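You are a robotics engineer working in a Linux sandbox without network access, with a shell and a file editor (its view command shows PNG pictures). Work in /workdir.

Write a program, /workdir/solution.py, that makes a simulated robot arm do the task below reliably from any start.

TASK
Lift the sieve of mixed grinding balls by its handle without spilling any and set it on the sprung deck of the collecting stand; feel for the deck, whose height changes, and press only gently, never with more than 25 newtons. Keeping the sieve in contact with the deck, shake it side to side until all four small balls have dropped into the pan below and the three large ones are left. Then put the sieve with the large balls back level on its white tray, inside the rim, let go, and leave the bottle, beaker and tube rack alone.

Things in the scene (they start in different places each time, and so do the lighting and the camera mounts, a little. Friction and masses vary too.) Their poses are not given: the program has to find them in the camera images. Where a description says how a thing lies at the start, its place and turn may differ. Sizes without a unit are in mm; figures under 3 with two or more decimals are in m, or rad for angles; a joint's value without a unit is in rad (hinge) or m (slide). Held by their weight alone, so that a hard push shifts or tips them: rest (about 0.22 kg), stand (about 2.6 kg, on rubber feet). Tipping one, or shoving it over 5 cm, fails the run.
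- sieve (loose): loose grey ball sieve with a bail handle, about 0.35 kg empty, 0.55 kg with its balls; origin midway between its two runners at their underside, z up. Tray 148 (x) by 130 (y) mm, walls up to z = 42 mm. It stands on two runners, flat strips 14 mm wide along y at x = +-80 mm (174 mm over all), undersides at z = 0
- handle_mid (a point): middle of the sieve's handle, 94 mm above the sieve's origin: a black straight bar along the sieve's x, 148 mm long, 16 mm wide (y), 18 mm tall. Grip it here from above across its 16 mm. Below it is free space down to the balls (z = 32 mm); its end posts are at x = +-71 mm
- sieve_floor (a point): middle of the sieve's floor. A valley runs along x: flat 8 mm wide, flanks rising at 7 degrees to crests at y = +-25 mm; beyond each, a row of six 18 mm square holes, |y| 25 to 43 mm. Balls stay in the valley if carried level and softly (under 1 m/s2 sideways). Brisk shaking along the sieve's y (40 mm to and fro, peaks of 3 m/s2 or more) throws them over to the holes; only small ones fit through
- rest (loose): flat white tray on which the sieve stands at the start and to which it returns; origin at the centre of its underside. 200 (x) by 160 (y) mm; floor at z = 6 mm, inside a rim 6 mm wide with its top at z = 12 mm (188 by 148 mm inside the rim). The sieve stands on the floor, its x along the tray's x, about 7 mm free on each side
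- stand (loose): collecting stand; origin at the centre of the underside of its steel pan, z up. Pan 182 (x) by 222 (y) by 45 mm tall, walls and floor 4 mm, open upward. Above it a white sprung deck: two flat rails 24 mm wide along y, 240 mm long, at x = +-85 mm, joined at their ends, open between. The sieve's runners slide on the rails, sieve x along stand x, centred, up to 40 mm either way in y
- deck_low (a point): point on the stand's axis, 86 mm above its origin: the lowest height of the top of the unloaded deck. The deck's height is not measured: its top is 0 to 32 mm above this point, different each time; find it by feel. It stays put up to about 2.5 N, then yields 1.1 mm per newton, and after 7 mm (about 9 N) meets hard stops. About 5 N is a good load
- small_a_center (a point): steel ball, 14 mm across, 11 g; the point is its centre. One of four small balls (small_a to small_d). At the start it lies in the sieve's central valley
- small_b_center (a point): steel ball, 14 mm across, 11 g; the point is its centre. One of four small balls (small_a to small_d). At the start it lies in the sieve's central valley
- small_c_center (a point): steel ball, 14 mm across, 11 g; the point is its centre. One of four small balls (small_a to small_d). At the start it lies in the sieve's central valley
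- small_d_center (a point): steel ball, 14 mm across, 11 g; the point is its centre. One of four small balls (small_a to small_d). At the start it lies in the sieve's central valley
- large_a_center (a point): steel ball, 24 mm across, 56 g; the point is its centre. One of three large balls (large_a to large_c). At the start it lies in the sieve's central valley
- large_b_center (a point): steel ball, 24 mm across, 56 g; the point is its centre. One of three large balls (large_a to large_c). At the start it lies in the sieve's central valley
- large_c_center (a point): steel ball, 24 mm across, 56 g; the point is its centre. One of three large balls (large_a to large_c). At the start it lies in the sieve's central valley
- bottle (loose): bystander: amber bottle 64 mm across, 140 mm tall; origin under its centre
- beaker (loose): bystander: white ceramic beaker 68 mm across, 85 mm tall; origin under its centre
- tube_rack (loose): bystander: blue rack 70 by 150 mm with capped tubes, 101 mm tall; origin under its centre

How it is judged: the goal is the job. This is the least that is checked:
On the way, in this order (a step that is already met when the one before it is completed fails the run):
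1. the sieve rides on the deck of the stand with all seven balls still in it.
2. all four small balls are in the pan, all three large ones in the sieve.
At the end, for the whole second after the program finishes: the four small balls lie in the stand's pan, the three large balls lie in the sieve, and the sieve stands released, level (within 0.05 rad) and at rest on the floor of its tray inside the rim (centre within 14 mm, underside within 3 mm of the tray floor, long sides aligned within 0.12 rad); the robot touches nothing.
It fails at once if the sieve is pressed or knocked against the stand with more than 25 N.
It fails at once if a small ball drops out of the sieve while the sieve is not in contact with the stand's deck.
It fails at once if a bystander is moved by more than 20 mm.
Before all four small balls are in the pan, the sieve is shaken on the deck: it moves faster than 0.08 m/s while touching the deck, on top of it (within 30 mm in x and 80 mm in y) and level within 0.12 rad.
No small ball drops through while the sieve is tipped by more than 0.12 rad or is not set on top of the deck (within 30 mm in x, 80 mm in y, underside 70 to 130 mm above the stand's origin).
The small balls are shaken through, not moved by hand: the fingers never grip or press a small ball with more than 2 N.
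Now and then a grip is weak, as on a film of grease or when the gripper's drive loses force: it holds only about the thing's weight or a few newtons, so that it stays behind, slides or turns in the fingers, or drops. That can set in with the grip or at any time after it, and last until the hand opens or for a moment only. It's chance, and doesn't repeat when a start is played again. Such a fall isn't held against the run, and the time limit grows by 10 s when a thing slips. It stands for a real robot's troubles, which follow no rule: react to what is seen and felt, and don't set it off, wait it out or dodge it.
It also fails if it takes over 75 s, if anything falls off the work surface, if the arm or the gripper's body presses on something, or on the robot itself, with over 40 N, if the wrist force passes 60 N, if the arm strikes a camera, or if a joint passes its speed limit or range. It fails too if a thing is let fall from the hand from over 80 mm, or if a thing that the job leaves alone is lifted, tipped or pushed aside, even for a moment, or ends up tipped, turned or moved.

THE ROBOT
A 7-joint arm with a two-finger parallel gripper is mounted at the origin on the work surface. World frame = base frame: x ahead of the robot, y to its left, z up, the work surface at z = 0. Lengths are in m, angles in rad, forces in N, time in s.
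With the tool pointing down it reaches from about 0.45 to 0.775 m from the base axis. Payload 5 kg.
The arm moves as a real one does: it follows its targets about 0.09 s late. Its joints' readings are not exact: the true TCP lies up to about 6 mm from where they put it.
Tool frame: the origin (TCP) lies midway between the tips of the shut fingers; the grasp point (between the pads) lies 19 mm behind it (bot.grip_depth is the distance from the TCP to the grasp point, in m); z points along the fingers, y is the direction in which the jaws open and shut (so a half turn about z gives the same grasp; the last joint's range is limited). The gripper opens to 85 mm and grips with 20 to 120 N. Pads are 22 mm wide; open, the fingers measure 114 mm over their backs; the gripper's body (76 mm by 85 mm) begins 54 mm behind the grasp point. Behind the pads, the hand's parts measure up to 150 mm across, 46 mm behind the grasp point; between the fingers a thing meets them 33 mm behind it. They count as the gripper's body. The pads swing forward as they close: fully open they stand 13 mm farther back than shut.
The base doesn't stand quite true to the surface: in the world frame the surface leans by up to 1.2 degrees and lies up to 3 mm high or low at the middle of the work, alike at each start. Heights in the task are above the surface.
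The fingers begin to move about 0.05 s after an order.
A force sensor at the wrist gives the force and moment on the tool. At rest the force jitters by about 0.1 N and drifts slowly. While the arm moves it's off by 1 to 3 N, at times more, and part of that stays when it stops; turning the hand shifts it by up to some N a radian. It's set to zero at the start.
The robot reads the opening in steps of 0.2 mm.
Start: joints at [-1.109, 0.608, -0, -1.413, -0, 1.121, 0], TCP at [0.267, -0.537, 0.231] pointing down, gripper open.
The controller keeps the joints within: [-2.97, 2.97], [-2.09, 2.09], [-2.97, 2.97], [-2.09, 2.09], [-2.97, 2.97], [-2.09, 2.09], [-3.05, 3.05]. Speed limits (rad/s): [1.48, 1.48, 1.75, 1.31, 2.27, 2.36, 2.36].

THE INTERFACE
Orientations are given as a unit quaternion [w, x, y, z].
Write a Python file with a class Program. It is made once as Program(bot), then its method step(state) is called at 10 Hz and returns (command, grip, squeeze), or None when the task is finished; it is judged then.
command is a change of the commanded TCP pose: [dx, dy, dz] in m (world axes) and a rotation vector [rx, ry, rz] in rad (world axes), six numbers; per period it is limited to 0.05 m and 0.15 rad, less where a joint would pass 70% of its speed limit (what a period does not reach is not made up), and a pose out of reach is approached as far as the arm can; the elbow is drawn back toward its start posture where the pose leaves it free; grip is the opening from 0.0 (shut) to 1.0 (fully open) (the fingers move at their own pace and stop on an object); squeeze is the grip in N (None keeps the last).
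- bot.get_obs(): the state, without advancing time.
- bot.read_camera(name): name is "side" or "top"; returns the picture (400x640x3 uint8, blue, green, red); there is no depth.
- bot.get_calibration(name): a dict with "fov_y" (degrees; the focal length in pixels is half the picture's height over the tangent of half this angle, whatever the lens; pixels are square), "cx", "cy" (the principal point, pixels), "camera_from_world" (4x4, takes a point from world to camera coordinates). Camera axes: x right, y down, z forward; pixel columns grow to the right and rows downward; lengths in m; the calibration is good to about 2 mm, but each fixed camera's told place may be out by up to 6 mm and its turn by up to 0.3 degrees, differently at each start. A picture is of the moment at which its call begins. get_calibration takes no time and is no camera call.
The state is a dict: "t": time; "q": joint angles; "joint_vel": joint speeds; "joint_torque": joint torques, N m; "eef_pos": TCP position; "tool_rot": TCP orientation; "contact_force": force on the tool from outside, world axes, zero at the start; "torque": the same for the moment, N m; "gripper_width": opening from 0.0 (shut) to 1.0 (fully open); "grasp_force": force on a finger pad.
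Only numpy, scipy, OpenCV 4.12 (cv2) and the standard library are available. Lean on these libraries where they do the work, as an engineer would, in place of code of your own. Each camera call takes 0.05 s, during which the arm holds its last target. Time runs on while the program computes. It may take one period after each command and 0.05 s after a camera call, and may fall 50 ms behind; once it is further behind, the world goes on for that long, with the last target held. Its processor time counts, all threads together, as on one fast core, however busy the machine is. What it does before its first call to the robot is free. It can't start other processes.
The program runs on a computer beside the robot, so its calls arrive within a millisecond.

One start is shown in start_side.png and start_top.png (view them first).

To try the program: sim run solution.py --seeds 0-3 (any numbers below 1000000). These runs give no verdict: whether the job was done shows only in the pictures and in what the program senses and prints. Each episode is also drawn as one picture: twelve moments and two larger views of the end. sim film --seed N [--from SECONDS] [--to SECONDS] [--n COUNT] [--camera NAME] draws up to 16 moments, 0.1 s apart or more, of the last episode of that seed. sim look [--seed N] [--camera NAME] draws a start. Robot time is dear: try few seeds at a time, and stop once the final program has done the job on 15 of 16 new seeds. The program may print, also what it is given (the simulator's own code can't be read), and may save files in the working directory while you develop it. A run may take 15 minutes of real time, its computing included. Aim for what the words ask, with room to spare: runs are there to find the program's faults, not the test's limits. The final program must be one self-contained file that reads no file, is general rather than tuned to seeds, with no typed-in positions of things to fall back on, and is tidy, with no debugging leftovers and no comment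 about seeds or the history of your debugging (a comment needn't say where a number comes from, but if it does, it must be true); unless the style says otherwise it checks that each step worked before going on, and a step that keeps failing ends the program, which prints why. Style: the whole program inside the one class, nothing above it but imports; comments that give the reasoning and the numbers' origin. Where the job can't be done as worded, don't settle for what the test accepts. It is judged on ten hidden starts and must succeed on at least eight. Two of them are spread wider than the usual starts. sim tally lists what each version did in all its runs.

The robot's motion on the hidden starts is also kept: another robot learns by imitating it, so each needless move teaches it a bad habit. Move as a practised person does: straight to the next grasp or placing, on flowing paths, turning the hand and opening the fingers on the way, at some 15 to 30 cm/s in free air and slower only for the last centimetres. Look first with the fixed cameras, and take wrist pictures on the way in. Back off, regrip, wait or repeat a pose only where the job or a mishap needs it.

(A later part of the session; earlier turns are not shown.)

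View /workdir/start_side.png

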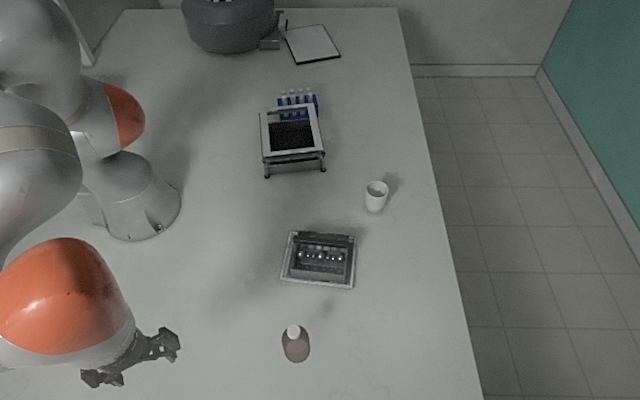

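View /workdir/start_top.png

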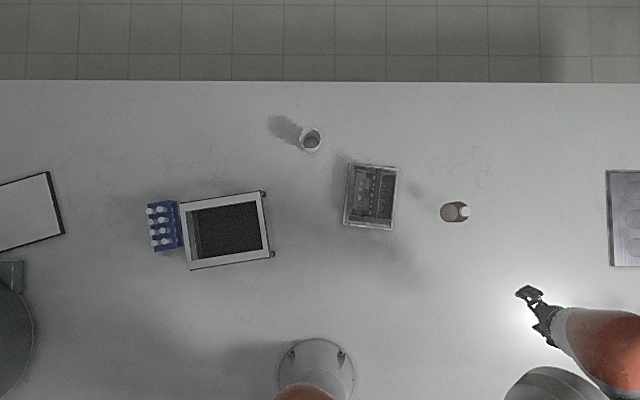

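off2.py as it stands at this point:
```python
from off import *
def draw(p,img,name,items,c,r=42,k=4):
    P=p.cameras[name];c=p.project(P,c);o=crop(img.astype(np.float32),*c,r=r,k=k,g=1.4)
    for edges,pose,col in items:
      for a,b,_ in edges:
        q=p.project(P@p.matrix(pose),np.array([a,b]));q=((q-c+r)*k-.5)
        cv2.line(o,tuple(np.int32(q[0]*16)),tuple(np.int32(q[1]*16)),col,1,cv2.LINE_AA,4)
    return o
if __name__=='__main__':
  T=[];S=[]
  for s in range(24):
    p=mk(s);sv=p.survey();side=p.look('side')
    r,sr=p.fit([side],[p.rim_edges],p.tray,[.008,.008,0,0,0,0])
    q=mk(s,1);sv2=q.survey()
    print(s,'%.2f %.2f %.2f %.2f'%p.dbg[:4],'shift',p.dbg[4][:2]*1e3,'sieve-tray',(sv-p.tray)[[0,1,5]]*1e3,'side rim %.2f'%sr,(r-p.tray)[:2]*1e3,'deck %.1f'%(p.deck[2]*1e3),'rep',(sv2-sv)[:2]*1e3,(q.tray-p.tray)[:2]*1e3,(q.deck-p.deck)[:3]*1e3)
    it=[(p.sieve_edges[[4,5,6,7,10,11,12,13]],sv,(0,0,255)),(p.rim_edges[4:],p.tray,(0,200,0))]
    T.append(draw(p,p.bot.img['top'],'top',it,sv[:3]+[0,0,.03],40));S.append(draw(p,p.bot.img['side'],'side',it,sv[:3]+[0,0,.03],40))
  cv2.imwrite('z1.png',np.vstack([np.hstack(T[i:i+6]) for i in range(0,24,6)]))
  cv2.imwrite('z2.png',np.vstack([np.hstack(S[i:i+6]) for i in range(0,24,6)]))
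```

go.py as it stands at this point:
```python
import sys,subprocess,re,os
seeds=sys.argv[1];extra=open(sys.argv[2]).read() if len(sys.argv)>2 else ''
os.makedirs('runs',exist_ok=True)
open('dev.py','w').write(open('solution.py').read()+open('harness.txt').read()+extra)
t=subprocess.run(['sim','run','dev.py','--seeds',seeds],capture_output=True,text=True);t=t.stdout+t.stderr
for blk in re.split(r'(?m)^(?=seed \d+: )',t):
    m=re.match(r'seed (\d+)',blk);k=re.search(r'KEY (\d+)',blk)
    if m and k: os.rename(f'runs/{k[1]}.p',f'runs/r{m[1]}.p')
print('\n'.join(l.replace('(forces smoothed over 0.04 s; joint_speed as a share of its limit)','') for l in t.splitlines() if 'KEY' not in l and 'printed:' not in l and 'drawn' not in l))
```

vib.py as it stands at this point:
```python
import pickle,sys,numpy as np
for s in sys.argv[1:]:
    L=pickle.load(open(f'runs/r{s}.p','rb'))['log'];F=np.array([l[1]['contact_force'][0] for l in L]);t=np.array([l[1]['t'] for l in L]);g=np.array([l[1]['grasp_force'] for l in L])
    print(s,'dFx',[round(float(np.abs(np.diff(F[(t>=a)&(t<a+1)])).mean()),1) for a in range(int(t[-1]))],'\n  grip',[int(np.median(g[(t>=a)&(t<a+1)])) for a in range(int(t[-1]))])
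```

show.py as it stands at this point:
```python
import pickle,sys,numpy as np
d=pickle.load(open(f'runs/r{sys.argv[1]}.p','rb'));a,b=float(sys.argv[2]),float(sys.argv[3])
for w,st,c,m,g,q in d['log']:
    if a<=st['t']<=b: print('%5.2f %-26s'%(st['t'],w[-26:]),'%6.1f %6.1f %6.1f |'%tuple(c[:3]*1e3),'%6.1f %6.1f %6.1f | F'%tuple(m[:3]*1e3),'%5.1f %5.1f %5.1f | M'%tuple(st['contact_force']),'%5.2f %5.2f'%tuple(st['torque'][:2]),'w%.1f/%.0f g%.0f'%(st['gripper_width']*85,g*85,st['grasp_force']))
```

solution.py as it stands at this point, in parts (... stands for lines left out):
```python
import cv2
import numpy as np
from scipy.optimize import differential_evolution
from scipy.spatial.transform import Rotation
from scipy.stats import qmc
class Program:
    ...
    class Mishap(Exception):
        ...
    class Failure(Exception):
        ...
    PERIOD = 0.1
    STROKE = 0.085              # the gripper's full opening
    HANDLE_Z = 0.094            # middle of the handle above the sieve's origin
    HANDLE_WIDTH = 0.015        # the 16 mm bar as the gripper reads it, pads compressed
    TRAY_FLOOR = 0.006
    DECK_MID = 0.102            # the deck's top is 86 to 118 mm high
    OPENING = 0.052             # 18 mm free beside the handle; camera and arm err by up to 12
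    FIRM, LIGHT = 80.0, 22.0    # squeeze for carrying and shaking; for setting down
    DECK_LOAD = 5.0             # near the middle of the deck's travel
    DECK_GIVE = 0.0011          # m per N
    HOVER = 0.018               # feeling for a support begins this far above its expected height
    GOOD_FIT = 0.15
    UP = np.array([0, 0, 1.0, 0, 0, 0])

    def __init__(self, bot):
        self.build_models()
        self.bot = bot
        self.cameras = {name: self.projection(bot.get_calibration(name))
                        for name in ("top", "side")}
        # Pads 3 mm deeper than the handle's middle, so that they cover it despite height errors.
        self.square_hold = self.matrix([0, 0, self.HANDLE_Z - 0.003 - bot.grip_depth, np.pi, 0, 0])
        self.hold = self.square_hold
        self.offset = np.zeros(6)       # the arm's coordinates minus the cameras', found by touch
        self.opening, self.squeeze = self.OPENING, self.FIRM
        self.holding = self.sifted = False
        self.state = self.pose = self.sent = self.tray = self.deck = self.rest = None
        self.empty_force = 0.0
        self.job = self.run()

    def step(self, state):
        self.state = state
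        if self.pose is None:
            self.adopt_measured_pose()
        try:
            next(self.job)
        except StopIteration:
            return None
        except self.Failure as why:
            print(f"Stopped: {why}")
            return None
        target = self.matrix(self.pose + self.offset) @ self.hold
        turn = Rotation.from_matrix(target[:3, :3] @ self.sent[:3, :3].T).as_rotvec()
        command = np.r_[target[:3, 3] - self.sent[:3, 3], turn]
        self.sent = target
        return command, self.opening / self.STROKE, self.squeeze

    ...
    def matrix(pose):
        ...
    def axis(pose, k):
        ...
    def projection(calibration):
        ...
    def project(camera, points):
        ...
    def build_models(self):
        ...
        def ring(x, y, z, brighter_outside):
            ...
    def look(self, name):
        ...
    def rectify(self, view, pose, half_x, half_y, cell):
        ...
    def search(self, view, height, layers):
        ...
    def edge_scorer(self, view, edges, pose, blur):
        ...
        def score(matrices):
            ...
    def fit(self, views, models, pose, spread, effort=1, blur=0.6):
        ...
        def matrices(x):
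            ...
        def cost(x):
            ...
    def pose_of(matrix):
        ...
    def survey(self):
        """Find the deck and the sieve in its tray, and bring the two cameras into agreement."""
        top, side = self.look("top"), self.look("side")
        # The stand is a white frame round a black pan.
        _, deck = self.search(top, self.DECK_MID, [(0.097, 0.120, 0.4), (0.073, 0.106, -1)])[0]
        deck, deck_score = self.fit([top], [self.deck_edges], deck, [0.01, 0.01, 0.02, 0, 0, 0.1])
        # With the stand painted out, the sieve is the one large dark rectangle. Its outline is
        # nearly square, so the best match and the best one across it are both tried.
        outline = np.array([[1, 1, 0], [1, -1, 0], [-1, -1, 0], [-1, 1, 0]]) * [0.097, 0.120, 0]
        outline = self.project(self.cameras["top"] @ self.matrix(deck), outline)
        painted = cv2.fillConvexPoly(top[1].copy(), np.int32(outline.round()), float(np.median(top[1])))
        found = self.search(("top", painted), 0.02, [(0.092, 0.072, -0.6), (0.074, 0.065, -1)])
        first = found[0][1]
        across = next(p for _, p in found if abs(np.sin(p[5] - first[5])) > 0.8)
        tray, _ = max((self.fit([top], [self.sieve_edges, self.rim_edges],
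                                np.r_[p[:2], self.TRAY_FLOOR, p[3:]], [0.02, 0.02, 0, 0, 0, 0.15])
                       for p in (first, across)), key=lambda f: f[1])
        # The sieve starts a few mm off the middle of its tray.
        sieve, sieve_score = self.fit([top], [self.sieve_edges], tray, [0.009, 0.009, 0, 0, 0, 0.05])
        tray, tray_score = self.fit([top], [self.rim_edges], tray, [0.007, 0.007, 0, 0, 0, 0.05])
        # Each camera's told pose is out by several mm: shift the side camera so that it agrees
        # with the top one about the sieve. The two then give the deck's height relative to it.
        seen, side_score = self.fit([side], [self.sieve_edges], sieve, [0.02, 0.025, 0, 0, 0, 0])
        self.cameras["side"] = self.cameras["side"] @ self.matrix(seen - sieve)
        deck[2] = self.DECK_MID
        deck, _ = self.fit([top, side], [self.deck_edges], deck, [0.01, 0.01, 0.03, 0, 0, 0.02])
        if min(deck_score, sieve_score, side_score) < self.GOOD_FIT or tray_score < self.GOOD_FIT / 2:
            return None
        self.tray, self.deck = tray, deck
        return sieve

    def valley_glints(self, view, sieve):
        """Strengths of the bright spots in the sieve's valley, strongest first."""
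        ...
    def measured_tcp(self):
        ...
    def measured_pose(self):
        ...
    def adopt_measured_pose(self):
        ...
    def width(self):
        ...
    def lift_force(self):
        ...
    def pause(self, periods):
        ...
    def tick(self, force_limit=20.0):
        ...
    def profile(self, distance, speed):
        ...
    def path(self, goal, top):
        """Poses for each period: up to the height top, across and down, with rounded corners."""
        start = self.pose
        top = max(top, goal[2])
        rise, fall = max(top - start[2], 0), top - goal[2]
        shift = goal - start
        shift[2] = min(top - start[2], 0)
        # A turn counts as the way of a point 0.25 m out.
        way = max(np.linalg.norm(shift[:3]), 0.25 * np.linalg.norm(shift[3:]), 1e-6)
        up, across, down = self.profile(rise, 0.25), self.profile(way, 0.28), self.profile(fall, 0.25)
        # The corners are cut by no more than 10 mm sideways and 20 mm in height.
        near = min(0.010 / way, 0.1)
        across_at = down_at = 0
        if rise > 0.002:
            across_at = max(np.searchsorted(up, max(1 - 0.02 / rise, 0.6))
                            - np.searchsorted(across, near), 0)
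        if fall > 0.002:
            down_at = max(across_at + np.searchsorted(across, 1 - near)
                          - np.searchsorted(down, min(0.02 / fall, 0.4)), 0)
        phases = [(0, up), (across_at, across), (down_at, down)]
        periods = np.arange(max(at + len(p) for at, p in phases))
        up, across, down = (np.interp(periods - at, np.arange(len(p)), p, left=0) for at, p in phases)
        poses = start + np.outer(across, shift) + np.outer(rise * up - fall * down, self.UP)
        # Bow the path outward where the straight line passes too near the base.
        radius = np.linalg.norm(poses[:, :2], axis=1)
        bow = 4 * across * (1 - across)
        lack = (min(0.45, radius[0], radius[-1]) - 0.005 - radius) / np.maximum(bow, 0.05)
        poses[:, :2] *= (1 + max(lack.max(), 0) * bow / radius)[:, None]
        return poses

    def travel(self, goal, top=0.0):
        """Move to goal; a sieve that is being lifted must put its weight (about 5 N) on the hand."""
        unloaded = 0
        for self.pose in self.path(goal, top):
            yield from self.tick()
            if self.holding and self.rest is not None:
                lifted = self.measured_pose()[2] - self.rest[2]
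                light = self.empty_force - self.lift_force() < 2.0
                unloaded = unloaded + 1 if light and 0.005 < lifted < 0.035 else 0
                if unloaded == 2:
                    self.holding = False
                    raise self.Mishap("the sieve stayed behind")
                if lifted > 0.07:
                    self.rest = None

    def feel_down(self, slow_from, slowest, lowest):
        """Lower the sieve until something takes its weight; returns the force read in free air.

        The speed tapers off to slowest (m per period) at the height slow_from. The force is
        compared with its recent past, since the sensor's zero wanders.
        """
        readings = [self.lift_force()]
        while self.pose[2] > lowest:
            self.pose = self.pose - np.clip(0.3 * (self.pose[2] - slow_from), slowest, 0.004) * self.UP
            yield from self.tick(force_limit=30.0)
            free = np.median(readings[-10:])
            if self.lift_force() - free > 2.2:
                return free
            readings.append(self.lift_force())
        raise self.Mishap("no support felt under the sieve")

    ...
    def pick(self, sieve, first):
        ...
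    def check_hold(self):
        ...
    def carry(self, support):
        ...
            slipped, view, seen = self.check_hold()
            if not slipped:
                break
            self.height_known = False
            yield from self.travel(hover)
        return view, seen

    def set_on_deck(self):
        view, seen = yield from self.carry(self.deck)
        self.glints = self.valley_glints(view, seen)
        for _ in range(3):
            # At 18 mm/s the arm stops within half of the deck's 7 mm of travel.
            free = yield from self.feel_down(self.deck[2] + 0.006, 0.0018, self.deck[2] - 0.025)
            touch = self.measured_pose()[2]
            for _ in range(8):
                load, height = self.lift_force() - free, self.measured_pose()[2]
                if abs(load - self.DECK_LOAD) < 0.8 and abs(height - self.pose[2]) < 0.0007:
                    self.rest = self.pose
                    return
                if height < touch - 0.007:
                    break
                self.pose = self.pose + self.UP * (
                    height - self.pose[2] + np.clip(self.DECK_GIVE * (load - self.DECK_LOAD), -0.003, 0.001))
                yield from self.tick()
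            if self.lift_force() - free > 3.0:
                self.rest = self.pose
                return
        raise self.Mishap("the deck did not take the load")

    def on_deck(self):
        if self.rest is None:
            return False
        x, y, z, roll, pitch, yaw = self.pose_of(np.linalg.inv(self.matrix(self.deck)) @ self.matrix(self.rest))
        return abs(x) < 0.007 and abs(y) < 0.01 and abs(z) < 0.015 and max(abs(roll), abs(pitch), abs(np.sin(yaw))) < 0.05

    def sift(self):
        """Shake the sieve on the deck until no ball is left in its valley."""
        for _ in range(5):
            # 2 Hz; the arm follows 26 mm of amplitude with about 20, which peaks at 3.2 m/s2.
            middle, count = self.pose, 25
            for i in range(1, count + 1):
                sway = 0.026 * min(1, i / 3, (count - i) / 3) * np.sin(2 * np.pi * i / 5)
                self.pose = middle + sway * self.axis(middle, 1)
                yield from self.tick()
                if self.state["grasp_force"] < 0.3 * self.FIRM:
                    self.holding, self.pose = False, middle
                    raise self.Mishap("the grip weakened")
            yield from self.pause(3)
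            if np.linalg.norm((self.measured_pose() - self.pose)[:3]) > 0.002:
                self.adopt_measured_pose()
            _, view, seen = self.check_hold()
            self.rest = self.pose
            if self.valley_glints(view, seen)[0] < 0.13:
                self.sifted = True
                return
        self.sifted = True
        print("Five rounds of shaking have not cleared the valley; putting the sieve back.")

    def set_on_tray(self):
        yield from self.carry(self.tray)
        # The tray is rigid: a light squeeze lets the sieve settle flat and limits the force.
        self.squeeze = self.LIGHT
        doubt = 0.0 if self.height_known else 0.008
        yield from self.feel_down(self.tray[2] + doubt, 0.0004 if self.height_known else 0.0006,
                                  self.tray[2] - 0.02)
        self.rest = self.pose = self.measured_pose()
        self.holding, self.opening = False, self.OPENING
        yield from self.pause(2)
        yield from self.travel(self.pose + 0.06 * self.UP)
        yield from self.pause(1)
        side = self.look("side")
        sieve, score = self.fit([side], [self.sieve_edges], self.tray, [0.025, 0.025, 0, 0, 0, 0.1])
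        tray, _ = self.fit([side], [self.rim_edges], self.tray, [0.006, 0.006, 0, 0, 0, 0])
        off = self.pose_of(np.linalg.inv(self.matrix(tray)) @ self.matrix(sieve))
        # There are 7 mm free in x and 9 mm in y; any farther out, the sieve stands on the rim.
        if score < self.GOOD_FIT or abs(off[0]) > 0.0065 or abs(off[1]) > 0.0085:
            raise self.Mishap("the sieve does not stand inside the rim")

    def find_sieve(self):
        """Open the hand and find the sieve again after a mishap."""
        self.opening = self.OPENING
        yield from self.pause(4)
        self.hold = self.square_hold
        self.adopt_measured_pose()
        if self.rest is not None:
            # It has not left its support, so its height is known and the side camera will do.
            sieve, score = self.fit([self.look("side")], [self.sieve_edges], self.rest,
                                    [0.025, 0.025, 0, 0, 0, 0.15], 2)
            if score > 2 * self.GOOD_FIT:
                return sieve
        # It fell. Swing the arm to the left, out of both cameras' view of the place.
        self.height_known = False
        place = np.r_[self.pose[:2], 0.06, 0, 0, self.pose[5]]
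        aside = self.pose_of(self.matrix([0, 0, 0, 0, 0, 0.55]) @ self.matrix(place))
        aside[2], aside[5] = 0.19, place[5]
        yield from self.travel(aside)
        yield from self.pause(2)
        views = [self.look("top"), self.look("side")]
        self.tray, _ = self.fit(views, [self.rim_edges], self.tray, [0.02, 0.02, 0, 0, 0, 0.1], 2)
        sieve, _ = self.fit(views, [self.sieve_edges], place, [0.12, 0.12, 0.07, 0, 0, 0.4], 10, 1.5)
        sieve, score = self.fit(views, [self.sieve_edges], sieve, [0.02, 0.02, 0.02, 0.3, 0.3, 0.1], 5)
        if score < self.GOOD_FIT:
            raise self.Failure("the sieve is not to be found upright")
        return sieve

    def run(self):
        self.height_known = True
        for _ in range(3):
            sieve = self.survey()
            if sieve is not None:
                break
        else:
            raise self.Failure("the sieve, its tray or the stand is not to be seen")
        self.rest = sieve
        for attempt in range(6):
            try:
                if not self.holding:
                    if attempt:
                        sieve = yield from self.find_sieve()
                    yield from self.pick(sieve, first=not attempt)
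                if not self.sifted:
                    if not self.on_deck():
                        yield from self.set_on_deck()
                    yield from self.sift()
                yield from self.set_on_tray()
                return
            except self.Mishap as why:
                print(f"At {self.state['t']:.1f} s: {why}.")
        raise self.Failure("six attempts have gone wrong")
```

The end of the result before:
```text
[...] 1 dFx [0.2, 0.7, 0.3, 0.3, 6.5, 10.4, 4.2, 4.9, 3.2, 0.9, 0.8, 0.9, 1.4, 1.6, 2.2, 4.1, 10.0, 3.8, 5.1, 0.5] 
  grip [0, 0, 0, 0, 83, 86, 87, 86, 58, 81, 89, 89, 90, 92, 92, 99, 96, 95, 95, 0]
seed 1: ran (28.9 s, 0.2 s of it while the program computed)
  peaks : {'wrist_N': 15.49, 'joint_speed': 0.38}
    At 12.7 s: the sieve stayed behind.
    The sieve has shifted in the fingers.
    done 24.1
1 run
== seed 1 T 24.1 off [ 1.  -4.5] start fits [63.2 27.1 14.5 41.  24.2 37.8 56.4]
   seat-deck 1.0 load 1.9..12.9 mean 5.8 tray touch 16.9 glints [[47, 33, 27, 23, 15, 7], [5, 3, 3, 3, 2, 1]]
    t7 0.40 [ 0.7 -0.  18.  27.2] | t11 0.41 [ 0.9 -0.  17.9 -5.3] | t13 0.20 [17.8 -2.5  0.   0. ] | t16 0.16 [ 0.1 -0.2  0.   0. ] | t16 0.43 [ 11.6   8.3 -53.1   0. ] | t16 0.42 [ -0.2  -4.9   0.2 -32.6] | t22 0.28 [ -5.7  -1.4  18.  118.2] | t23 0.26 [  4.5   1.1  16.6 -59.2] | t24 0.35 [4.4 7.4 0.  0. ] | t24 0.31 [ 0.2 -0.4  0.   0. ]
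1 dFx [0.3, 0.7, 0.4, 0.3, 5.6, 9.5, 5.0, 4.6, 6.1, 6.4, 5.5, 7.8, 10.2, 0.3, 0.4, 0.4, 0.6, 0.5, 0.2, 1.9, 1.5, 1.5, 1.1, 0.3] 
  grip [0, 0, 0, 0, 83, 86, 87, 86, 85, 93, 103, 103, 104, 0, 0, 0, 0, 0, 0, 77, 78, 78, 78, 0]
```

```bash
cd /workdir; cat > ov.py <<'E'
from off2 import *
d=pickle.load(open(f'runs/r{sys.argv[1]}.p','rb'));p=mk(0);p.cameras=d['cameras'];r=[]
for f in d['fits']:
    if f[2]<10 or (f[0]==0 and f is not d['fits'][3] and f is not d['fits'][5]):continue
    for n in f[1]:
        t,_,im=[x for x in d['pics'] if x[0]==f[0] and x[1]==n][-1]
        im=cv2.merge([np.exp(im.astype('f4'))-10]*3);im*=130/np.median(im);E=p.sieve_edges[[4,5,6,7,10,11,12,13]]
        if f[0]==0 and n=='side': f=list(f);f[4]=f[3]
        o=draw(p,im,n,[(E,f[4],(0,0,255))],f[4][:3]+[0,0,.04],40,4);cv2.putText(o,'%.1f %.2f'%(t,f[5]),(5,20),0,.6,(0,0,255),2)
        r.append(np.vstack([o,draw(p,im,n,[],f[4][:3]+[0,0,.04],40,4)]))
r+=[r[0]*0]*(-len(r)%6)
cv2.imwrite('z1.png',np.vstack([np.hstack(r[i:i+6]) for i in range(0,len(r),6)][:3]))
E
python3 ov.py 1; python3 show.py 1_1 7.5 9.5;python3 show.py 1_1 17.5 19.5; python3 show.py 1 11.5 13
```

View /workdir/z1.png

```text
 7.55 set_on_deck/feel_down       439.1  117.8  104.5 |  438.9  117.7  107.5 | F  10.6   1.9  -7.5 | M  0.18  1.50 w14.9/0 g86
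 7.65 set_on_deck/feel_down       439.1  117.8  102.7 |  438.9  117.7  105.7 | F  11.5   0.4  -7.8 | M  0.09  1.21 w14.9/0 g86
 7.75 set_on_deck/feel_down       439.1  117.8  100.9 |  438.9  117.7  103.9 | F   7.4  -1.0  -8.1 | M -0.07  0.37 w14.9/0 g86
 7.85 set_on_deck/feel_down       439.1  117.8   99.1 |  438.9  117.7  102.1 | F   0.2  -1.0  -7.6 | M -0.19 -0.58 w14.9/0 g86
 7.95 set_on_deck                 439.1  117.8  101.4 |  438.9  117.7  100.4 | F  -7.0  -1.7  -0.4 | M -0.34 -1.42 w14.9/0 g85
 8.05 set_on_deck                 439.1  117.8   96.9 |  438.9  117.7   99.9 | F  -1.4   2.3  -5.3 | M -0.12  0.24 w14.9/0 g85
 8.15 set_on_deck                 439.1  117.8  100.6 |  439.1  117.7   99.7 | F  11.1   1.7  -1.8 | M  0.04  1.46 w14.9/0 g85
 8.25 set_on_deck                 439.1  117.8   97.6 |  438.9  117.7   98.4 | F   0.9   1.0  -3.3 | M -0.10 -0.07 w14.9/0 g83
 8.35 set_on_deck                 439.1  117.8  100.3 |  439.1  117.8   99.3 | F  -0.6   0.5  -1.0 | M -0.10  0.14 w15.5/0 g37
 8.45 set_on_deck                 439.1  117.8   98.1 |  439.0  117.7   98.6 | F   1.0   1.3  -3.0 | M -0.04 -0.08 w15.5/0 g36
 8.55 set_on_deck                 439.1  117.8  100.3 |  439.1  117.7   99.3 | F  -0.2   1.1  -1.1 | M -0.08  0.08 w15.5/0 g36
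 8.65 set_on_deck                 439.1  117.8   98.6 |  439.0  117.7   99.0 | F   0.6   1.1  -2.9 | M -0.06 -0.05 w15.5/0 g36
 8.75 sift                        439.5  126.0   98.6 |  439.1  117.8   99.5 | F   0.1   1.0  -1.7 | M -0.04  0.06 w15.5/0 g36
 8.85 sift                        439.6  127.9   98.6 |  439.1  120.2   98.7 | F   0.3  -2.2  -1.8 | M -0.45  0.02 w14.9/0 g80
 8.95 sift                        438.4  102.5   98.6 |  439.4  125.9   98.6 | F   0.1   0.6  -2.1 | M -0.25  0.02 w14.9/0 g80
 9.05 sift                        438.0   93.1   98.6 |  439.3  120.0   98.6 | F   1.5   7.0  -1.8 | M  0.53 -0.03 w14.9/0 g80
 9.15 sift                        439.1  117.8   98.6 |  438.4  101.5   98.6 | F   0.7  -0.3  -1.0 | M -0.03  0.01 w14.9/0 g80
 9.25 sift                        440.2  142.5   98.6 |  438.4  101.3   98.6 | F   0.6  -6.3  -1.3 | M -0.79  0.04 w14.9/0 g80
 9.35 sift                        439.8  133.0   98.6 |  439.6  123.3   98.6 | F  -0.1  -1.6  -1.3 | M -0.40  0.01 w14.9/0 g80
 9.45 sift                        438.4  102.5   98.6 |  440.0  137.6   98.6 | F   0.6   5.3  -1.1 | M  0.26 -0.07 w14.9/0 g80
17.50 set_on_tray/carry/travel    559.9 -249.6   28.0 |  558.4 -249.8   29.6 | F   4.5   4.4  -8.7 | M  0.46 -0.40 w14.9/0 g96
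17.60 set_on_tray/carry/travel    561.4 -249.3   26.0 |  559.1 -249.6   28.8 | F   7.9   3.8  -7.7 | M  0.27  0.17 w14.9/0 g96
17.70 set_on_tray/carry/travel    562.4 -249.1   24.5 |  560.2 -249.4   27.2 | F   7.5   4.5  -8.5 | M  0.28  0.16 w14.9/0 g95
17.80 set_on_tray/carry/travel    562.8 -249.0   24.0 |  561.3 -249.1   25.4 | F  -0.0   5.1  -7.6 | M  0.61 -0.86 w14.9/0 g95
17.90 set_on_tray/carry/travel    566.6 -248.1   28.9 |  566.3 -248.1   29.5 | F -10.9   2.8  -4.6 | M  0.63 -1.55 w14.9/0 g94
18.05 set_on_tray/carry/travel    565.6 -248.4   27.6 |  566.5 -248.0   29.0 | F  -4.3   5.0  -6.3 | M  0.75 -1.30 w14.9/0 g94
18.15 set_on_tray/carry/travel    564.2 -248.7   25.8 |  566.0 -248.2   28.3 | F -11.1  -0.2  -4.1 | M  0.27 -1.01 w14.9/0 g94
18.25 set_on_tray/carry/travel    563.2 -248.9   24.4 |  564.9 -248.4   26.9 | F  -2.2  -3.0  -5.5 | M -0.48  0.69 w14.9/0 g95
18.35 set_on_tray/carry/travel    562.8 -249.0   24.0 |  563.8 -248.6   25.3 | F   3.8  -2.7  -5.2 | M -0.64  1.38 w14.9/0 g95
18.45 set_on_tray/feel_down       562.8 -249.0   21.0 |  563.0 -248.7   24.2 | F   3.2  -2.4  -5.6 | M -0.61  1.33 w14.9/0 g95
18.60 set_on_tray/feel_down       562.8 -249.0   18.9 |  562.8 -248.9   22.8 | F   2.0   4.6  -7.9 | M  0.54 -0.67 w14.9/0 g96
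18.70 set_on_tray/feel_down       562.8 -249.0   17.4 |  562.6 -248.9   20.3 | F   5.9   4.0  -8.4 | M  0.38 -0.11 w14.9/0 g96
18.80 set_on_tray/feel_down       562.8 -249.0   16.4 |  562.6 -248.9   18.4 | F   8.6   3.1  -8.4 | M  0.17  0.38 w14.9/0 g95
18.90 set_on_tray/pause           562.8 -249.0   17.4 |  562.8 -249.0   17.4 | F  -2.1   2.5  19.3 | M  0.42  0.58 w14.9/52 g95
19.00 set_on_tray/pause           562.8 -249.0   17.4 |  562.9 -249.0   17.1 | F   0.1   0.8  -0.5 | M  0.01  0.01 w20.8/52 g0
19.10 set_on_tray/travel          562.8 -249.0   18.4 |  562.9 -249.0   17.3 | F   0.5   0.8   0.2 | M  0.02 -0.01 w35.5/52 g0
19.20 set_on_tray/travel          562.8 -249.0   22.4 |  562.8 -249.0   17.7 | F   0.3   0.6   0.2 | M  0.00 -0.01 w50.4/52 g0
19.30 set_on_tray/travel          562.8 -249.0   30.4 |  562.8 -248.9   19.5 | F   0.3   0.7  -0.9 | M  0.02  0.00 w52.0/52 g0
19.40 set_on_tray/travel          562.8 -249.0   41.4 |  562.7 -248.9   24.5 | F   0.7   0.2  -0.9 | M -0.00 -0.00 w52.0/52 g0
19.50 set_on_tray/travel          562.8 -249.0   53.4 |  562.8 -248.9   33.1 | F   0.1   1.2  -0.1 | M  0.00 -0.01 w52.0/52 g0
11.55 set_on_tray/carry/travel    443.2  105.7  120.3 |  439.7  115.0  106.2 | F -14.6  -0.5   0.4 | M -0.07 -1.90 w14.9/0 g103
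11.65 set_on_tray/carry/travel    446.9   94.8  127.6 |  441.3  110.6  113.7 | F  -3.0  -1.4  -7.9 | M -0.08 -0.98 w14.9/0 g105
11.75 set_on_tray/carry/travel    452.0   79.5  131.8 |  444.0  102.8  121.7 | F  13.3   1.3  -7.7 | M  0.10  1.31 w14.9/0 g104
11.85 set_on_tray/carry/travel    458.5   60.1  133.0 |  448.1   90.9  128.1 | F   6.4   3.3  -6.9 | M  0.26  1.44 w14.9/0 g105
11.95 set_on_tray/carry/travel    466.2   37.5  133.0 |  453.7   74.8  131.7 | F -14.5   1.0   1.5 | M  0.14 -1.61 w14.9/0 g104
12.05 set_on_tray/carry/travel    474.5   12.7  133.0 |  460.5   54.8  132.8 | F   6.0   0.9  -9.5 | M  0.05  0.07 w14.9/0 g106
12.15 set_on_tray/carry/travel    483.3  -13.2  133.0 |  468.2   31.7  132.9 | F   8.6   1.9  -8.5 | M  0.04  1.52 w14.9/0 g105
12.25 set_on_tray/carry/travel    492.1  -39.4  133.0 |  476.7    6.8  132.8 | F -15.5   1.4   0.0 | M  0.23 -1.92 w14.9/0 g104
12.35 set_on_tray/carry/travel    501.0  -65.6  133.0 |  485.4  -19.1  132.9 | F  11.5   1.1  -9.3 | M  0.03  0.83 w14.9/0 g105
12.45 set_on_tray/carry/travel    509.8  -91.8  133.0 |  494.2  -45.3  132.9 | F   7.7  -0.1  -7.1 | M -0.20  1.40 w14.9/0 g105
12.55 set_on_tray/carry/travel    518.6 -118.0  133.0 |  503.1  -71.4  132.9 | F -11.8   0.3  -0.6 | M  0.20 -1.22 w14.9/0 g104
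12.65 find_sieve/pause            518.6 -118.0  133.0 |  511.9  -97.6  132.9 | F -12.9   2.4  -2.0 | M  0.48 -1.92 w14.9/52 g103
12.75 find_sieve/pause            518.6 -118.0  133.0 |  517.8 -116.1  132.9 | F   0.5  -3.4   0.3 | M -0.18 -0.05 w20.8/52 g0
12.85 find_sieve/pause            518.6 -118.0  133.0 |  518.5 -118.0  132.9 | F   0.7   1.0   0.1 | M -0.01  0.00 w35.5/52 g0
12.95 find_sieve/pause            518.6 -118.0  133.0 |  518.6 -118.0  133.0 | F   0.2   1.1   0.4 | M  0.01 -0.01 w50.4/52 g0
```

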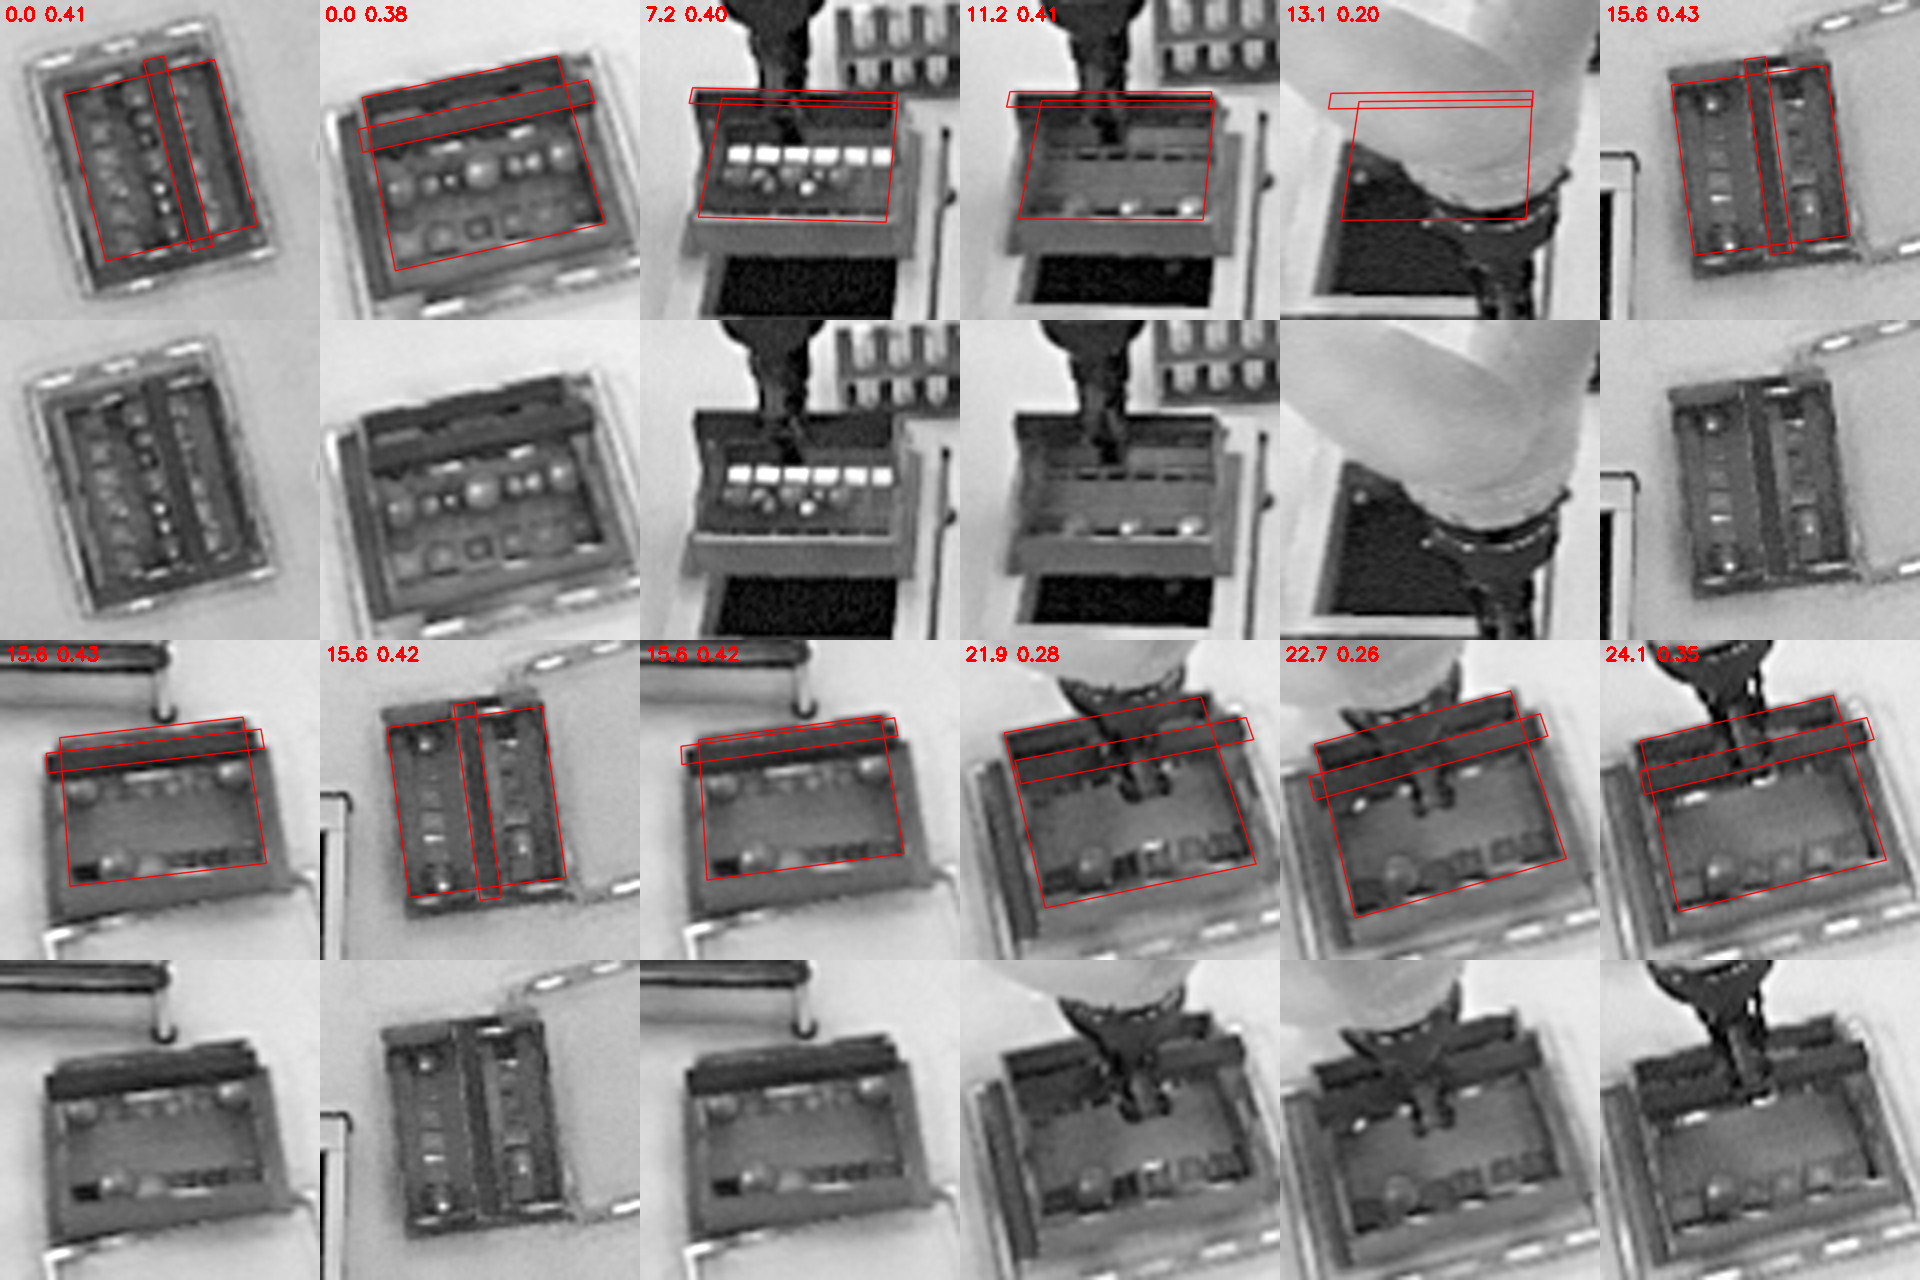

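```bash
cd /workdir; python3 - <<'E'
from off2 import *
d=pickle.load(open('runs/r1.p','rb'));p=mk(1);p.cameras=d['cameras']
sv=d['fits'][3][4];ys=np.arange(-10,13,2)
def land(v,E,pose):
    sc=p.edge_scorer(v,E,pose,.6);return np.round(100*sc(np.array([p.matrix(pose+[0,y/1e3,0,0,0,0]) for y in ys]))).astype(int)
V=[(n,im.astype('f4')) for t,n,im in d['pics']]
print(ys)
for v in V[:2]: print(v[0],'sieve',land(v,p.sieve_edges,sv),'rim',land(v,p.rim_edges,d['fits'][4][4]))
print('end',land(V[-1],p.sieve_edges,d['tray']),land(V[-1],p.rim_edges,d['tray']))
im=cv2.merge([np.exp(V[1][1])-10]*3)*1.3;c=sv[:3]+[0,0,.04];E=p.sieve_edges
cv2.imwrite('z1.png',np.hstack([draw(p,im,'side',[(E,sv,(0,0,255)),(p.rim_edges,d['fits'][4][4],(0,200,0))],c,48,7),draw(p,im,'side',[],c,48,7),draw(p,im,'side',[(E,sv+[0,.007,0,0,0,0],(0,0,255))],c,48,7)]))
E
```

View /workdir/z1.png

```text
[-10  -8  -6  -4  -2   0   2   4   6   8  10  12]
top sieve [19 17 18 26 36 41 38 38 31 18  8  9] rim [-2 -7 -5  6 19 24 20  7 -2 -4 -1  0]
side sieve [13 18 22 28 34 38 35 28 21 12  9  6] rim [-3 -5 -2  9 22 27 24 16 12 15 18 16]
end [11  8  3  4  7 11 18 25 30 30 26 19] [-2 -3  3 16 28 30 21  9  3  7 14 15]
```

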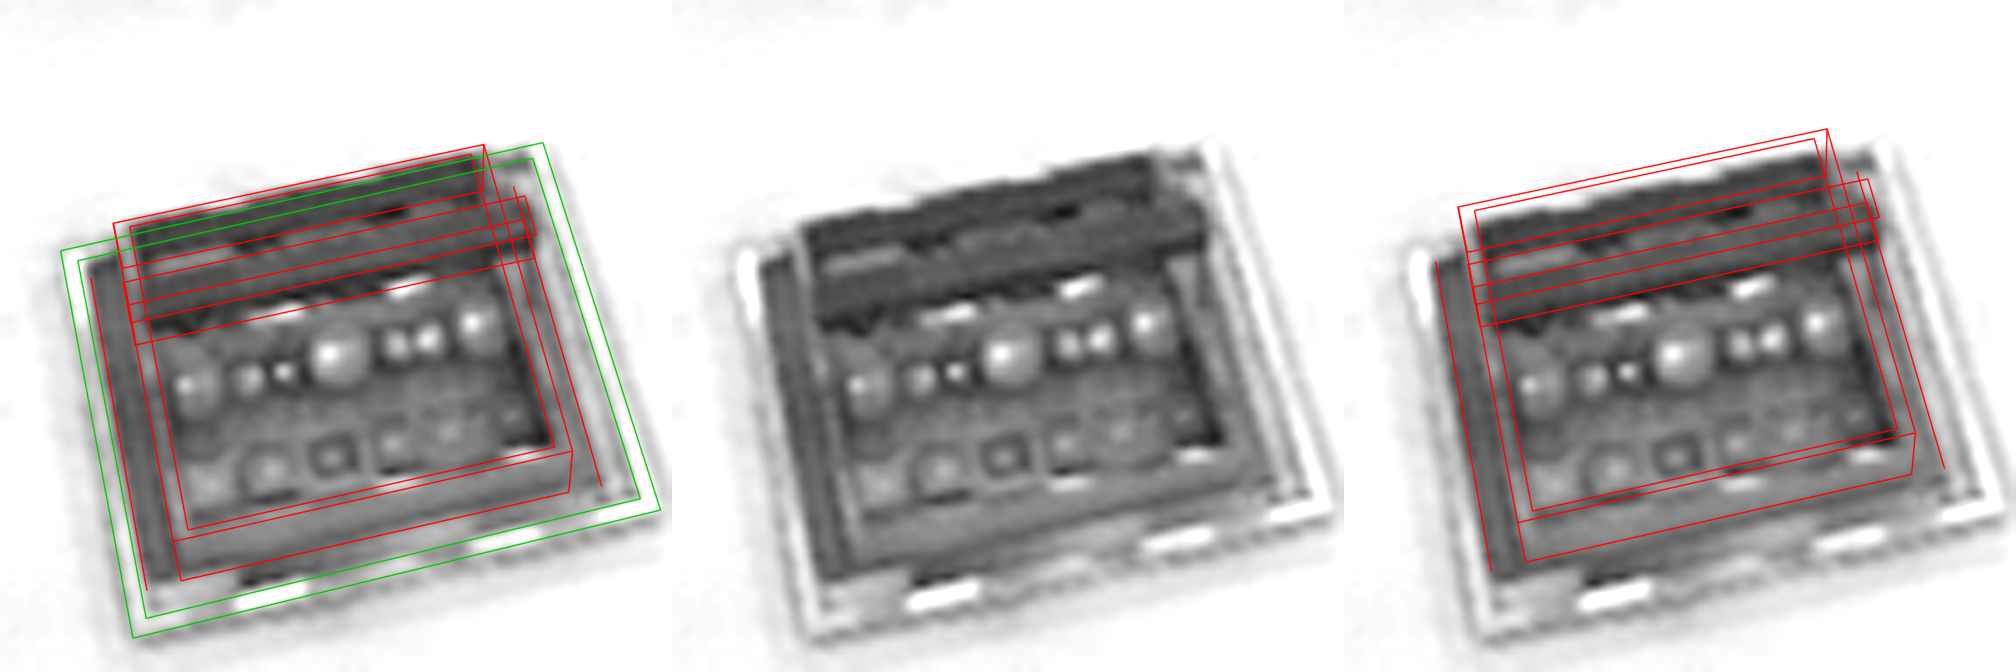

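```bash
cd /workdir; python3 - <<'E'
s=open('solution.py').read()
def sub(a,b,new):
    global s
    i=s.index(a);j=s.index(b,i) if b else len(s);s=s[:i]+new+s[j:]
def rep(a,b):
    global s
    assert a in s,a;s=s.replace(a,b)
sub("    FIRM, LIGHT","    DECK_LOAD","    SQUEEZE = 40.0              # ample for 5 N; at 80 N the wrist can buzz with the sieve in it\n")
rep("self.opening, self.squeeze = self.OPENING, self.FIRM","self.opening = self.OPENING")
rep("self.STROKE, self.squeeze","self.STROKE, self.SQUEEZE")
rep("        self.empty_force = 0.0\n","")
rep("HOVER = 0.018","HOVER = 0.016")
rep("        self.tray, self.deck = tray, deck\n","""        self.tray, self.deck = tray, deck
        # Until the handle has been touched, the truth is taken to lie midway between the cameras.
        self.offset = (seen - sieve) / 2
        self.adopt_measured_pose()
""")
rep("""        near = min(0.010 / way, 0.1)
""","""        near = min(0.010 / way, 0.1)
""")
rep("max(1 - 0.02 / rise, 0.6)","max(1 - 0.02 / rise, 0.85)")
sub("    def travel(","    def feel_down",'''    def travel(self, goal, top=0.0):
        for self.pose in self.path(goal, top):
            yield from self.tick()

''')
rep("np.clip(0.3 * (self.pose[2] - slow_from), slowest, 0.004)","np.clip(0.22 * (self.pose[2] - slow_from), slowest, 0.003)")
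sub("    def pick(","    def set_on_deck",'''    def pick(self, sieve):
        """Bring the open hand to the handle and close on it without shoving the sieve."""
        far = np.linalg.norm((sieve - self.pose)[:2]) > 0.012
        # At 0.1 the fingertips pass 30 mm over the bottle; 0.06 above a sieve, over its handle.
        yield from self.travel(sieve, max(0.10, sieve[2] + 0.06) if far else 0.0)
        yield
        calm = np.array(self.state["torque"])
        self.opening = 0.046
        yield
        if np.linalg.norm((self.measured_pose() - self.pose)[:3]) > 0.004:
            self.adopt_measured_pose()
            raise self.Mishap("the hand did not reach the handle")
        calm = (calm + self.state["torque"]) / 2
        # The first finger to touch shows as a moment about the handle's axis (0.2 m of lever,
        # 0.01 N m of noise); the gap that is left tells how far the hand is off centre.
        # Steps of 6 mm are the smallest with which the fingers still push at the next reading.
        while self.opening > self.HANDLE_WIDTH + 0.004:
            self.opening -= 0.006
            yield from self.tick(force_limit=30.0)
            moment = (self.state["torque"] - calm) @ self.axis(sieve, 0)[:3]
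            if abs(moment) > 0.06:
                error = np.sign(moment) * max(self.width() - self.HANDLE_WIDTH, 0) / 2
                self.pose = self.pose + error * self.axis(sieve, 1)
                yield from self.pause(1 + (abs(error) > 0.004))
                break
        self.opening = 0.0
        for _ in range(8):
            yield from self.tick(force_limit=30.0)
            if self.state["grasp_force"] > 0.7 * self.SQUEEZE:
                break
        self.rest = self.pose
        if abs(self.width() - self.HANDLE_WIDTH) > 0.004 or self.state["grasp_force"] < 0.5 * self.SQUEEZE:
            raise self.Mishap("no firm grip on the handle")
        self.holding = True
        if abs(sieve[2] - self.TRAY_FLOOR) < 1e-4:
            # The sieve is now centred between the pads at a known height, so seeing it ties
            # the arm's coordinates to the cameras'.
            seen, score = self.fit([self.look("side")], [self.sieve_edges], sieve, [0, 0.012, 0, 0, 0, 0])
            if score > self.GOOD_FIT:
                self.offset = self.offset + self.pose - seen
                self.rest = self.pose = seen
            self.sag = 0.0
        else:
            self.sag = self.see_hold(self.LOOSE)[2][2]

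    def see_hold(self, tolerance):
        """Look how the sieve sits in the fingers: (view, pose seen, shift in the hand, slipped).

        The pads leave it free in its x, z and pitch only. A shift beyond the tolerance counts as
        a slip if it fits the picture clearly better than any within it.
        """
        expected, view = self.measured_pose(), self.look("side")
        seen, score = self.fit([view], [self.sieve_edges], expected, tolerance)
        # It can slide down by 30 mm before it drops, but not up.
        other, other_score = self.fit([view], [self.sieve_edges], expected - 0.014 * self.UP,
                                      [0.035, 0, 0.018, 0, 0.35, 0])
        slipped = other_score > max(1.15 * score, self.GOOD_FIT)
        seen = other if slipped else seen
        return view, seen, self.relative(expected, seen), slipped

    def relative(self, frame, pose):
        return self.pose_of(np.linalg.inv(self.matrix(frame)) @ self.matrix(pose))

    def allow_for(self, shift):
        """Take a shift in the hand into account; the hand itself stays where it is."""
        self.hold = np.linalg.inv(self.matrix(shift)) @ self.hold
        self.pose = self.pose_of(self.matrix(self.pose) @ self.matrix(shift))
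        self.height_known = False

    def check_lift(self):
        """Just after lift-off: unless the sieve has come along, put it back for a new grip."""
        _, _, shift, slipped = self.see_hold(self.LOOSE)
        if not slipped and shift[2] > self.sag - 0.006:
            self.rest = None
            return
        self.pose = self.measured_pose()
        for _ in range(3):
            yield from self.tick()
        self.allow_for(self.see_hold(self.LOOSE)[2] - self.sag * self.UP)
        if self.pose[2] > self.rest[2] + 0.004:
            yield from self.feel_down(self.rest[2] + 0.006, 0.0007, self.rest[2] - 0.008)
            self.pose = self.measured_pose()
        self.holding = False
        raise self.Mishap("the sieve slid in the fingers on lifting")

    def carry(self, support, tolerance):
        """Bring the sieve level to just above a support; returns the last sight of it."""
        hover = support + self.HOVER * self.UP
        hover[5] -= np.pi * np.round((hover[5] - self.pose[5]) / np.pi)
        far = np.linalg.norm((hover - self.pose)[:2]) > 0.04
        # 32 mm over the deck, and over the tube rack (101 mm) and the beaker.
        for self.pose in self.path(hover, max(self.deck[2], 0.101) + 0.032 if far else 0.0):
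            yield from self.tick()
            if self.rest is not None and self.measured_pose()[2] > self.rest[2] + 0.010:
                yield from self.check_lift()
        self.rest = None
        for _ in range(3):
            view, seen, shift, slipped = self.see_hold(tolerance)
            if not slipped:
                break
            print("The sieve has shifted in the fingers; allowing for it.")
            shift[2] = min(shift[2], 0)
            self.allow_for(shift)
            yield from self.travel(hover)
        return view, seen, shift

''')
rep("view, seen = yield from self.carry(self.deck)","view, seen, _ = yield from self.carry(self.deck, self.LOOSE)")
rep("self.pose_of(np.linalg.inv(self.matrix(self.deck)) @ self.matrix(self.rest))","self.relative(self.deck, self.rest)")
rep("self.pose_of(np.linalg.inv(self.matrix(tray)) @ self.matrix(sieve))","self.relative(tray, sieve)")
rep("0.3 * self.FIRM","0.3 * self.SQUEEZE")
rep("""            _, view, seen = self.check_hold()
            self.rest = self.pose
""","""            view, seen, shift, slipped = self.see_hold(self.LOOSE)
            self.rest, self.sag = self.pose, shift[2]
            if slipped:
                self.holding = False
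                raise self.Mishap("the sieve slid in the fingers while shaken")
""")
sub("        yield from self.carry(self.tray)","        self.rest = self.pose = self.measured_pose()",'''        _, _, shift = yield from self.carry(self.tray, self.CLOSE)
        # The tray is rigid (some 25 N per mm), so it is met at 5 mm/s.
        doubt = max(-shift[2], 0) + (0.001 if self.height_known else 0.005)
        yield from self.feel_down(self.tray[2] + doubt, 0.0005, self.tray[2] - 0.02)
''')
rep("yield from self.pick(sieve, first=not attempt)","yield from self.pick(sieve)")
rep("    UP = np.array","""    # How far a well held sieve may seem to be from its place in the hand: near the tray, where
    # arm and cameras have been tied together, and elsewhere.
    CLOSE = (0.003, 0, 0.004, 0, 0.04, 0)
    LOOSE = (0.006, 0, 0.007, 0, 0.04, 0)
    UP = np.array""")
rep("GOOD_FIT = 0.15","GOOD_FIT = 0.22")
open('solution.py','w').write(s)
E
python3 go.py 1; python3 summ.py 1; python3 vib.py 1; python3 show.py 1 3 5
```

```text
seed 1: ran (21.51 s, 0.06 s of it while the program computed)
  peaks : {'wrist_N': 9.26, 'joint_speed': 0.39}
    done 16.8
1 run
== seed 1 T 16.8 off [  2.6 -10.3] start fits [63.2 27.1 14.5 41.  24.2 37.8 56.4]
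   seat-deck -0.1 load 3.4..5.8 mean 4.8 tray touch 0.8 glints [[46, 45, 29, 22, 11, 10], [6, 4, 3, 3, 2, 2]]
    t4 0.31 [-0.9  4.4  0.   0. ] | t4 0.27 [-0.7 -0.1  6.9 38.8] | t4 0.23 [-0.7 -0.2 18.  29.4] | t7 0.42 [ 0.  -0.  -0.8 14.2] | t7 0.41 [ 0.3 -0.  13.1 14.4] | t11 0.39 [ 2.2 -0.1  0.5  9.6] | t11 0.39 [ 2.3 -0.1 14.5  8.6] | t11 0.40 [ 1.8 -0.1  0.4 17.6] | t11 0.40 [ 1.6 -0.1 14.3 20.3] | t14 0.25 [-1.9 -0.4  4.  39.3] | t14 0.27 [ -5.2  -1.2  15.3 106.5] | t17 0.31 [6.1 2.5 0.  0. ] | t17 0.34 [1.  1.8 0.  0. ]
1 dFx [0.6, 0.5, 0.6, 0.3, 0.5, 0.6, 0.3, 0.3, 0.5, 0.4, 0.3, 0.4, 0.5, 0.4, 0.2, 0.2] 
  grip [0, 0, 0, 0, 39, 39, 39, 39, 39, 45, 46, 46, 46, 46, 46, 46]
 3.06 pick                        558.5 -248.4    6.0 |  558.3 -248.3    6.8 | F   0.5   0.8  -0.1 | M  0.01 -0.01 w52.0/52 g0
 3.16 pick                        558.5 -248.4    6.0 |  558.4 -248.4    6.1 | F   0.4   0.9  -0.1 | M  0.00  0.00 w52.0/46 g0
 3.26 pick                        558.5 -248.4    6.0 |  558.4 -248.4    6.0 | F   0.5   1.0   0.2 | M -0.00  0.01 w46.7/40 g0
 3.36 pick                        558.5 -248.4    6.0 |  558.5 -248.4    6.0 | F   0.1   1.3  -0.1 | M -0.00 -0.01 w40.8/34 g0
 3.46 pick                        558.5 -248.4    6.0 |  558.5 -248.4    6.0 | F   0.3   0.8   0.2 | M  0.01  0.00 w34.7/28 g0
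 3.56 pick                        558.5 -248.4    6.0 |  558.5 -248.4    6.0 | F   0.4   0.9   0.0 | M -0.00  0.01 w28.8/22 g0
 3.66 pick                        558.5 -248.4    6.0 |  558.5 -248.5    6.0 | F  -0.3   0.1   0.7 | M -0.05  0.01 w22.9/16 g0
 3.76 pick                        558.5 -248.4    6.0 |  558.6 -248.6    6.1 | F   0.3   0.9  -0.1 | M -0.01 -0.00 w16.7/0 g0
 3.86 set_on_deck/carry           557.5 -244.1    6.7 |  557.6 -244.2    6.1 | F   0.0   0.7   2.6 | M -0.24  0.03 w15.5/0 g39
 4.01 set_on_deck/carry           557.5 -244.1    9.6 |  557.5 -244.1    6.2 | F   0.1   1.3  -5.5 | M -0.13 -0.05 w15.5/0 g39
 4.11 set_on_deck/carry           557.5 -244.1   16.4 |  557.2 -243.9    7.3 | F   0.7   1.4  -7.1 | M  0.01  0.03 w15.5/0 g39
 4.21 set_on_deck/carry           557.5 -244.1   27.7 |  557.2 -243.9   11.2 | F   0.4   0.5  -7.3 | M -0.01  0.05 w15.5/0 g39
 4.31 set_on_deck/carry           557.5 -244.1   42.9 |  557.1 -243.9   19.1 | F   0.9   0.7  -7.5 | M  0.02  0.04 w15.5/0 g39
 4.46 set_on_deck/carry           557.5 -244.1   60.4 |  557.1 -243.9   32.0 | F  -0.1   0.8  -8.1 | M  0.01  0.04 w15.5/0 g39
 4.56 set_on_deck/carry           557.4 -243.8   78.6 |  557.2 -243.9   46.9 | F   0.7   0.9  -6.3 | M -0.02  0.01 w15.5/0 g39
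 4.66 set_on_deck/carry           557.0 -242.4   96.1 |  557.3 -243.9   64.4 | F   1.0   0.3  -6.7 | M -0.01  0.01 w15.5/0 g39
 4.76 set_on_deck/carry           555.8 -238.9  111.3 |  557.2 -243.4   82.3 | F   0.7  -0.0  -5.9 | M -0.03 -0.01 w15.5/0 g39
 4.86 set_on_deck/carry           553.6 -232.1  122.6 |  556.5 -241.4   99.1 | F   0.7   0.7  -5.7 | M -0.04  0.01 w15.5/0 g39
 4.96 set_on_deck/carry           550.1 -221.4  129.4 |  555.2 -237.1  113.3 | F  -0.3  -0.6  -5.6 | M -0.08 -0.00 w15.5/0 g39
```

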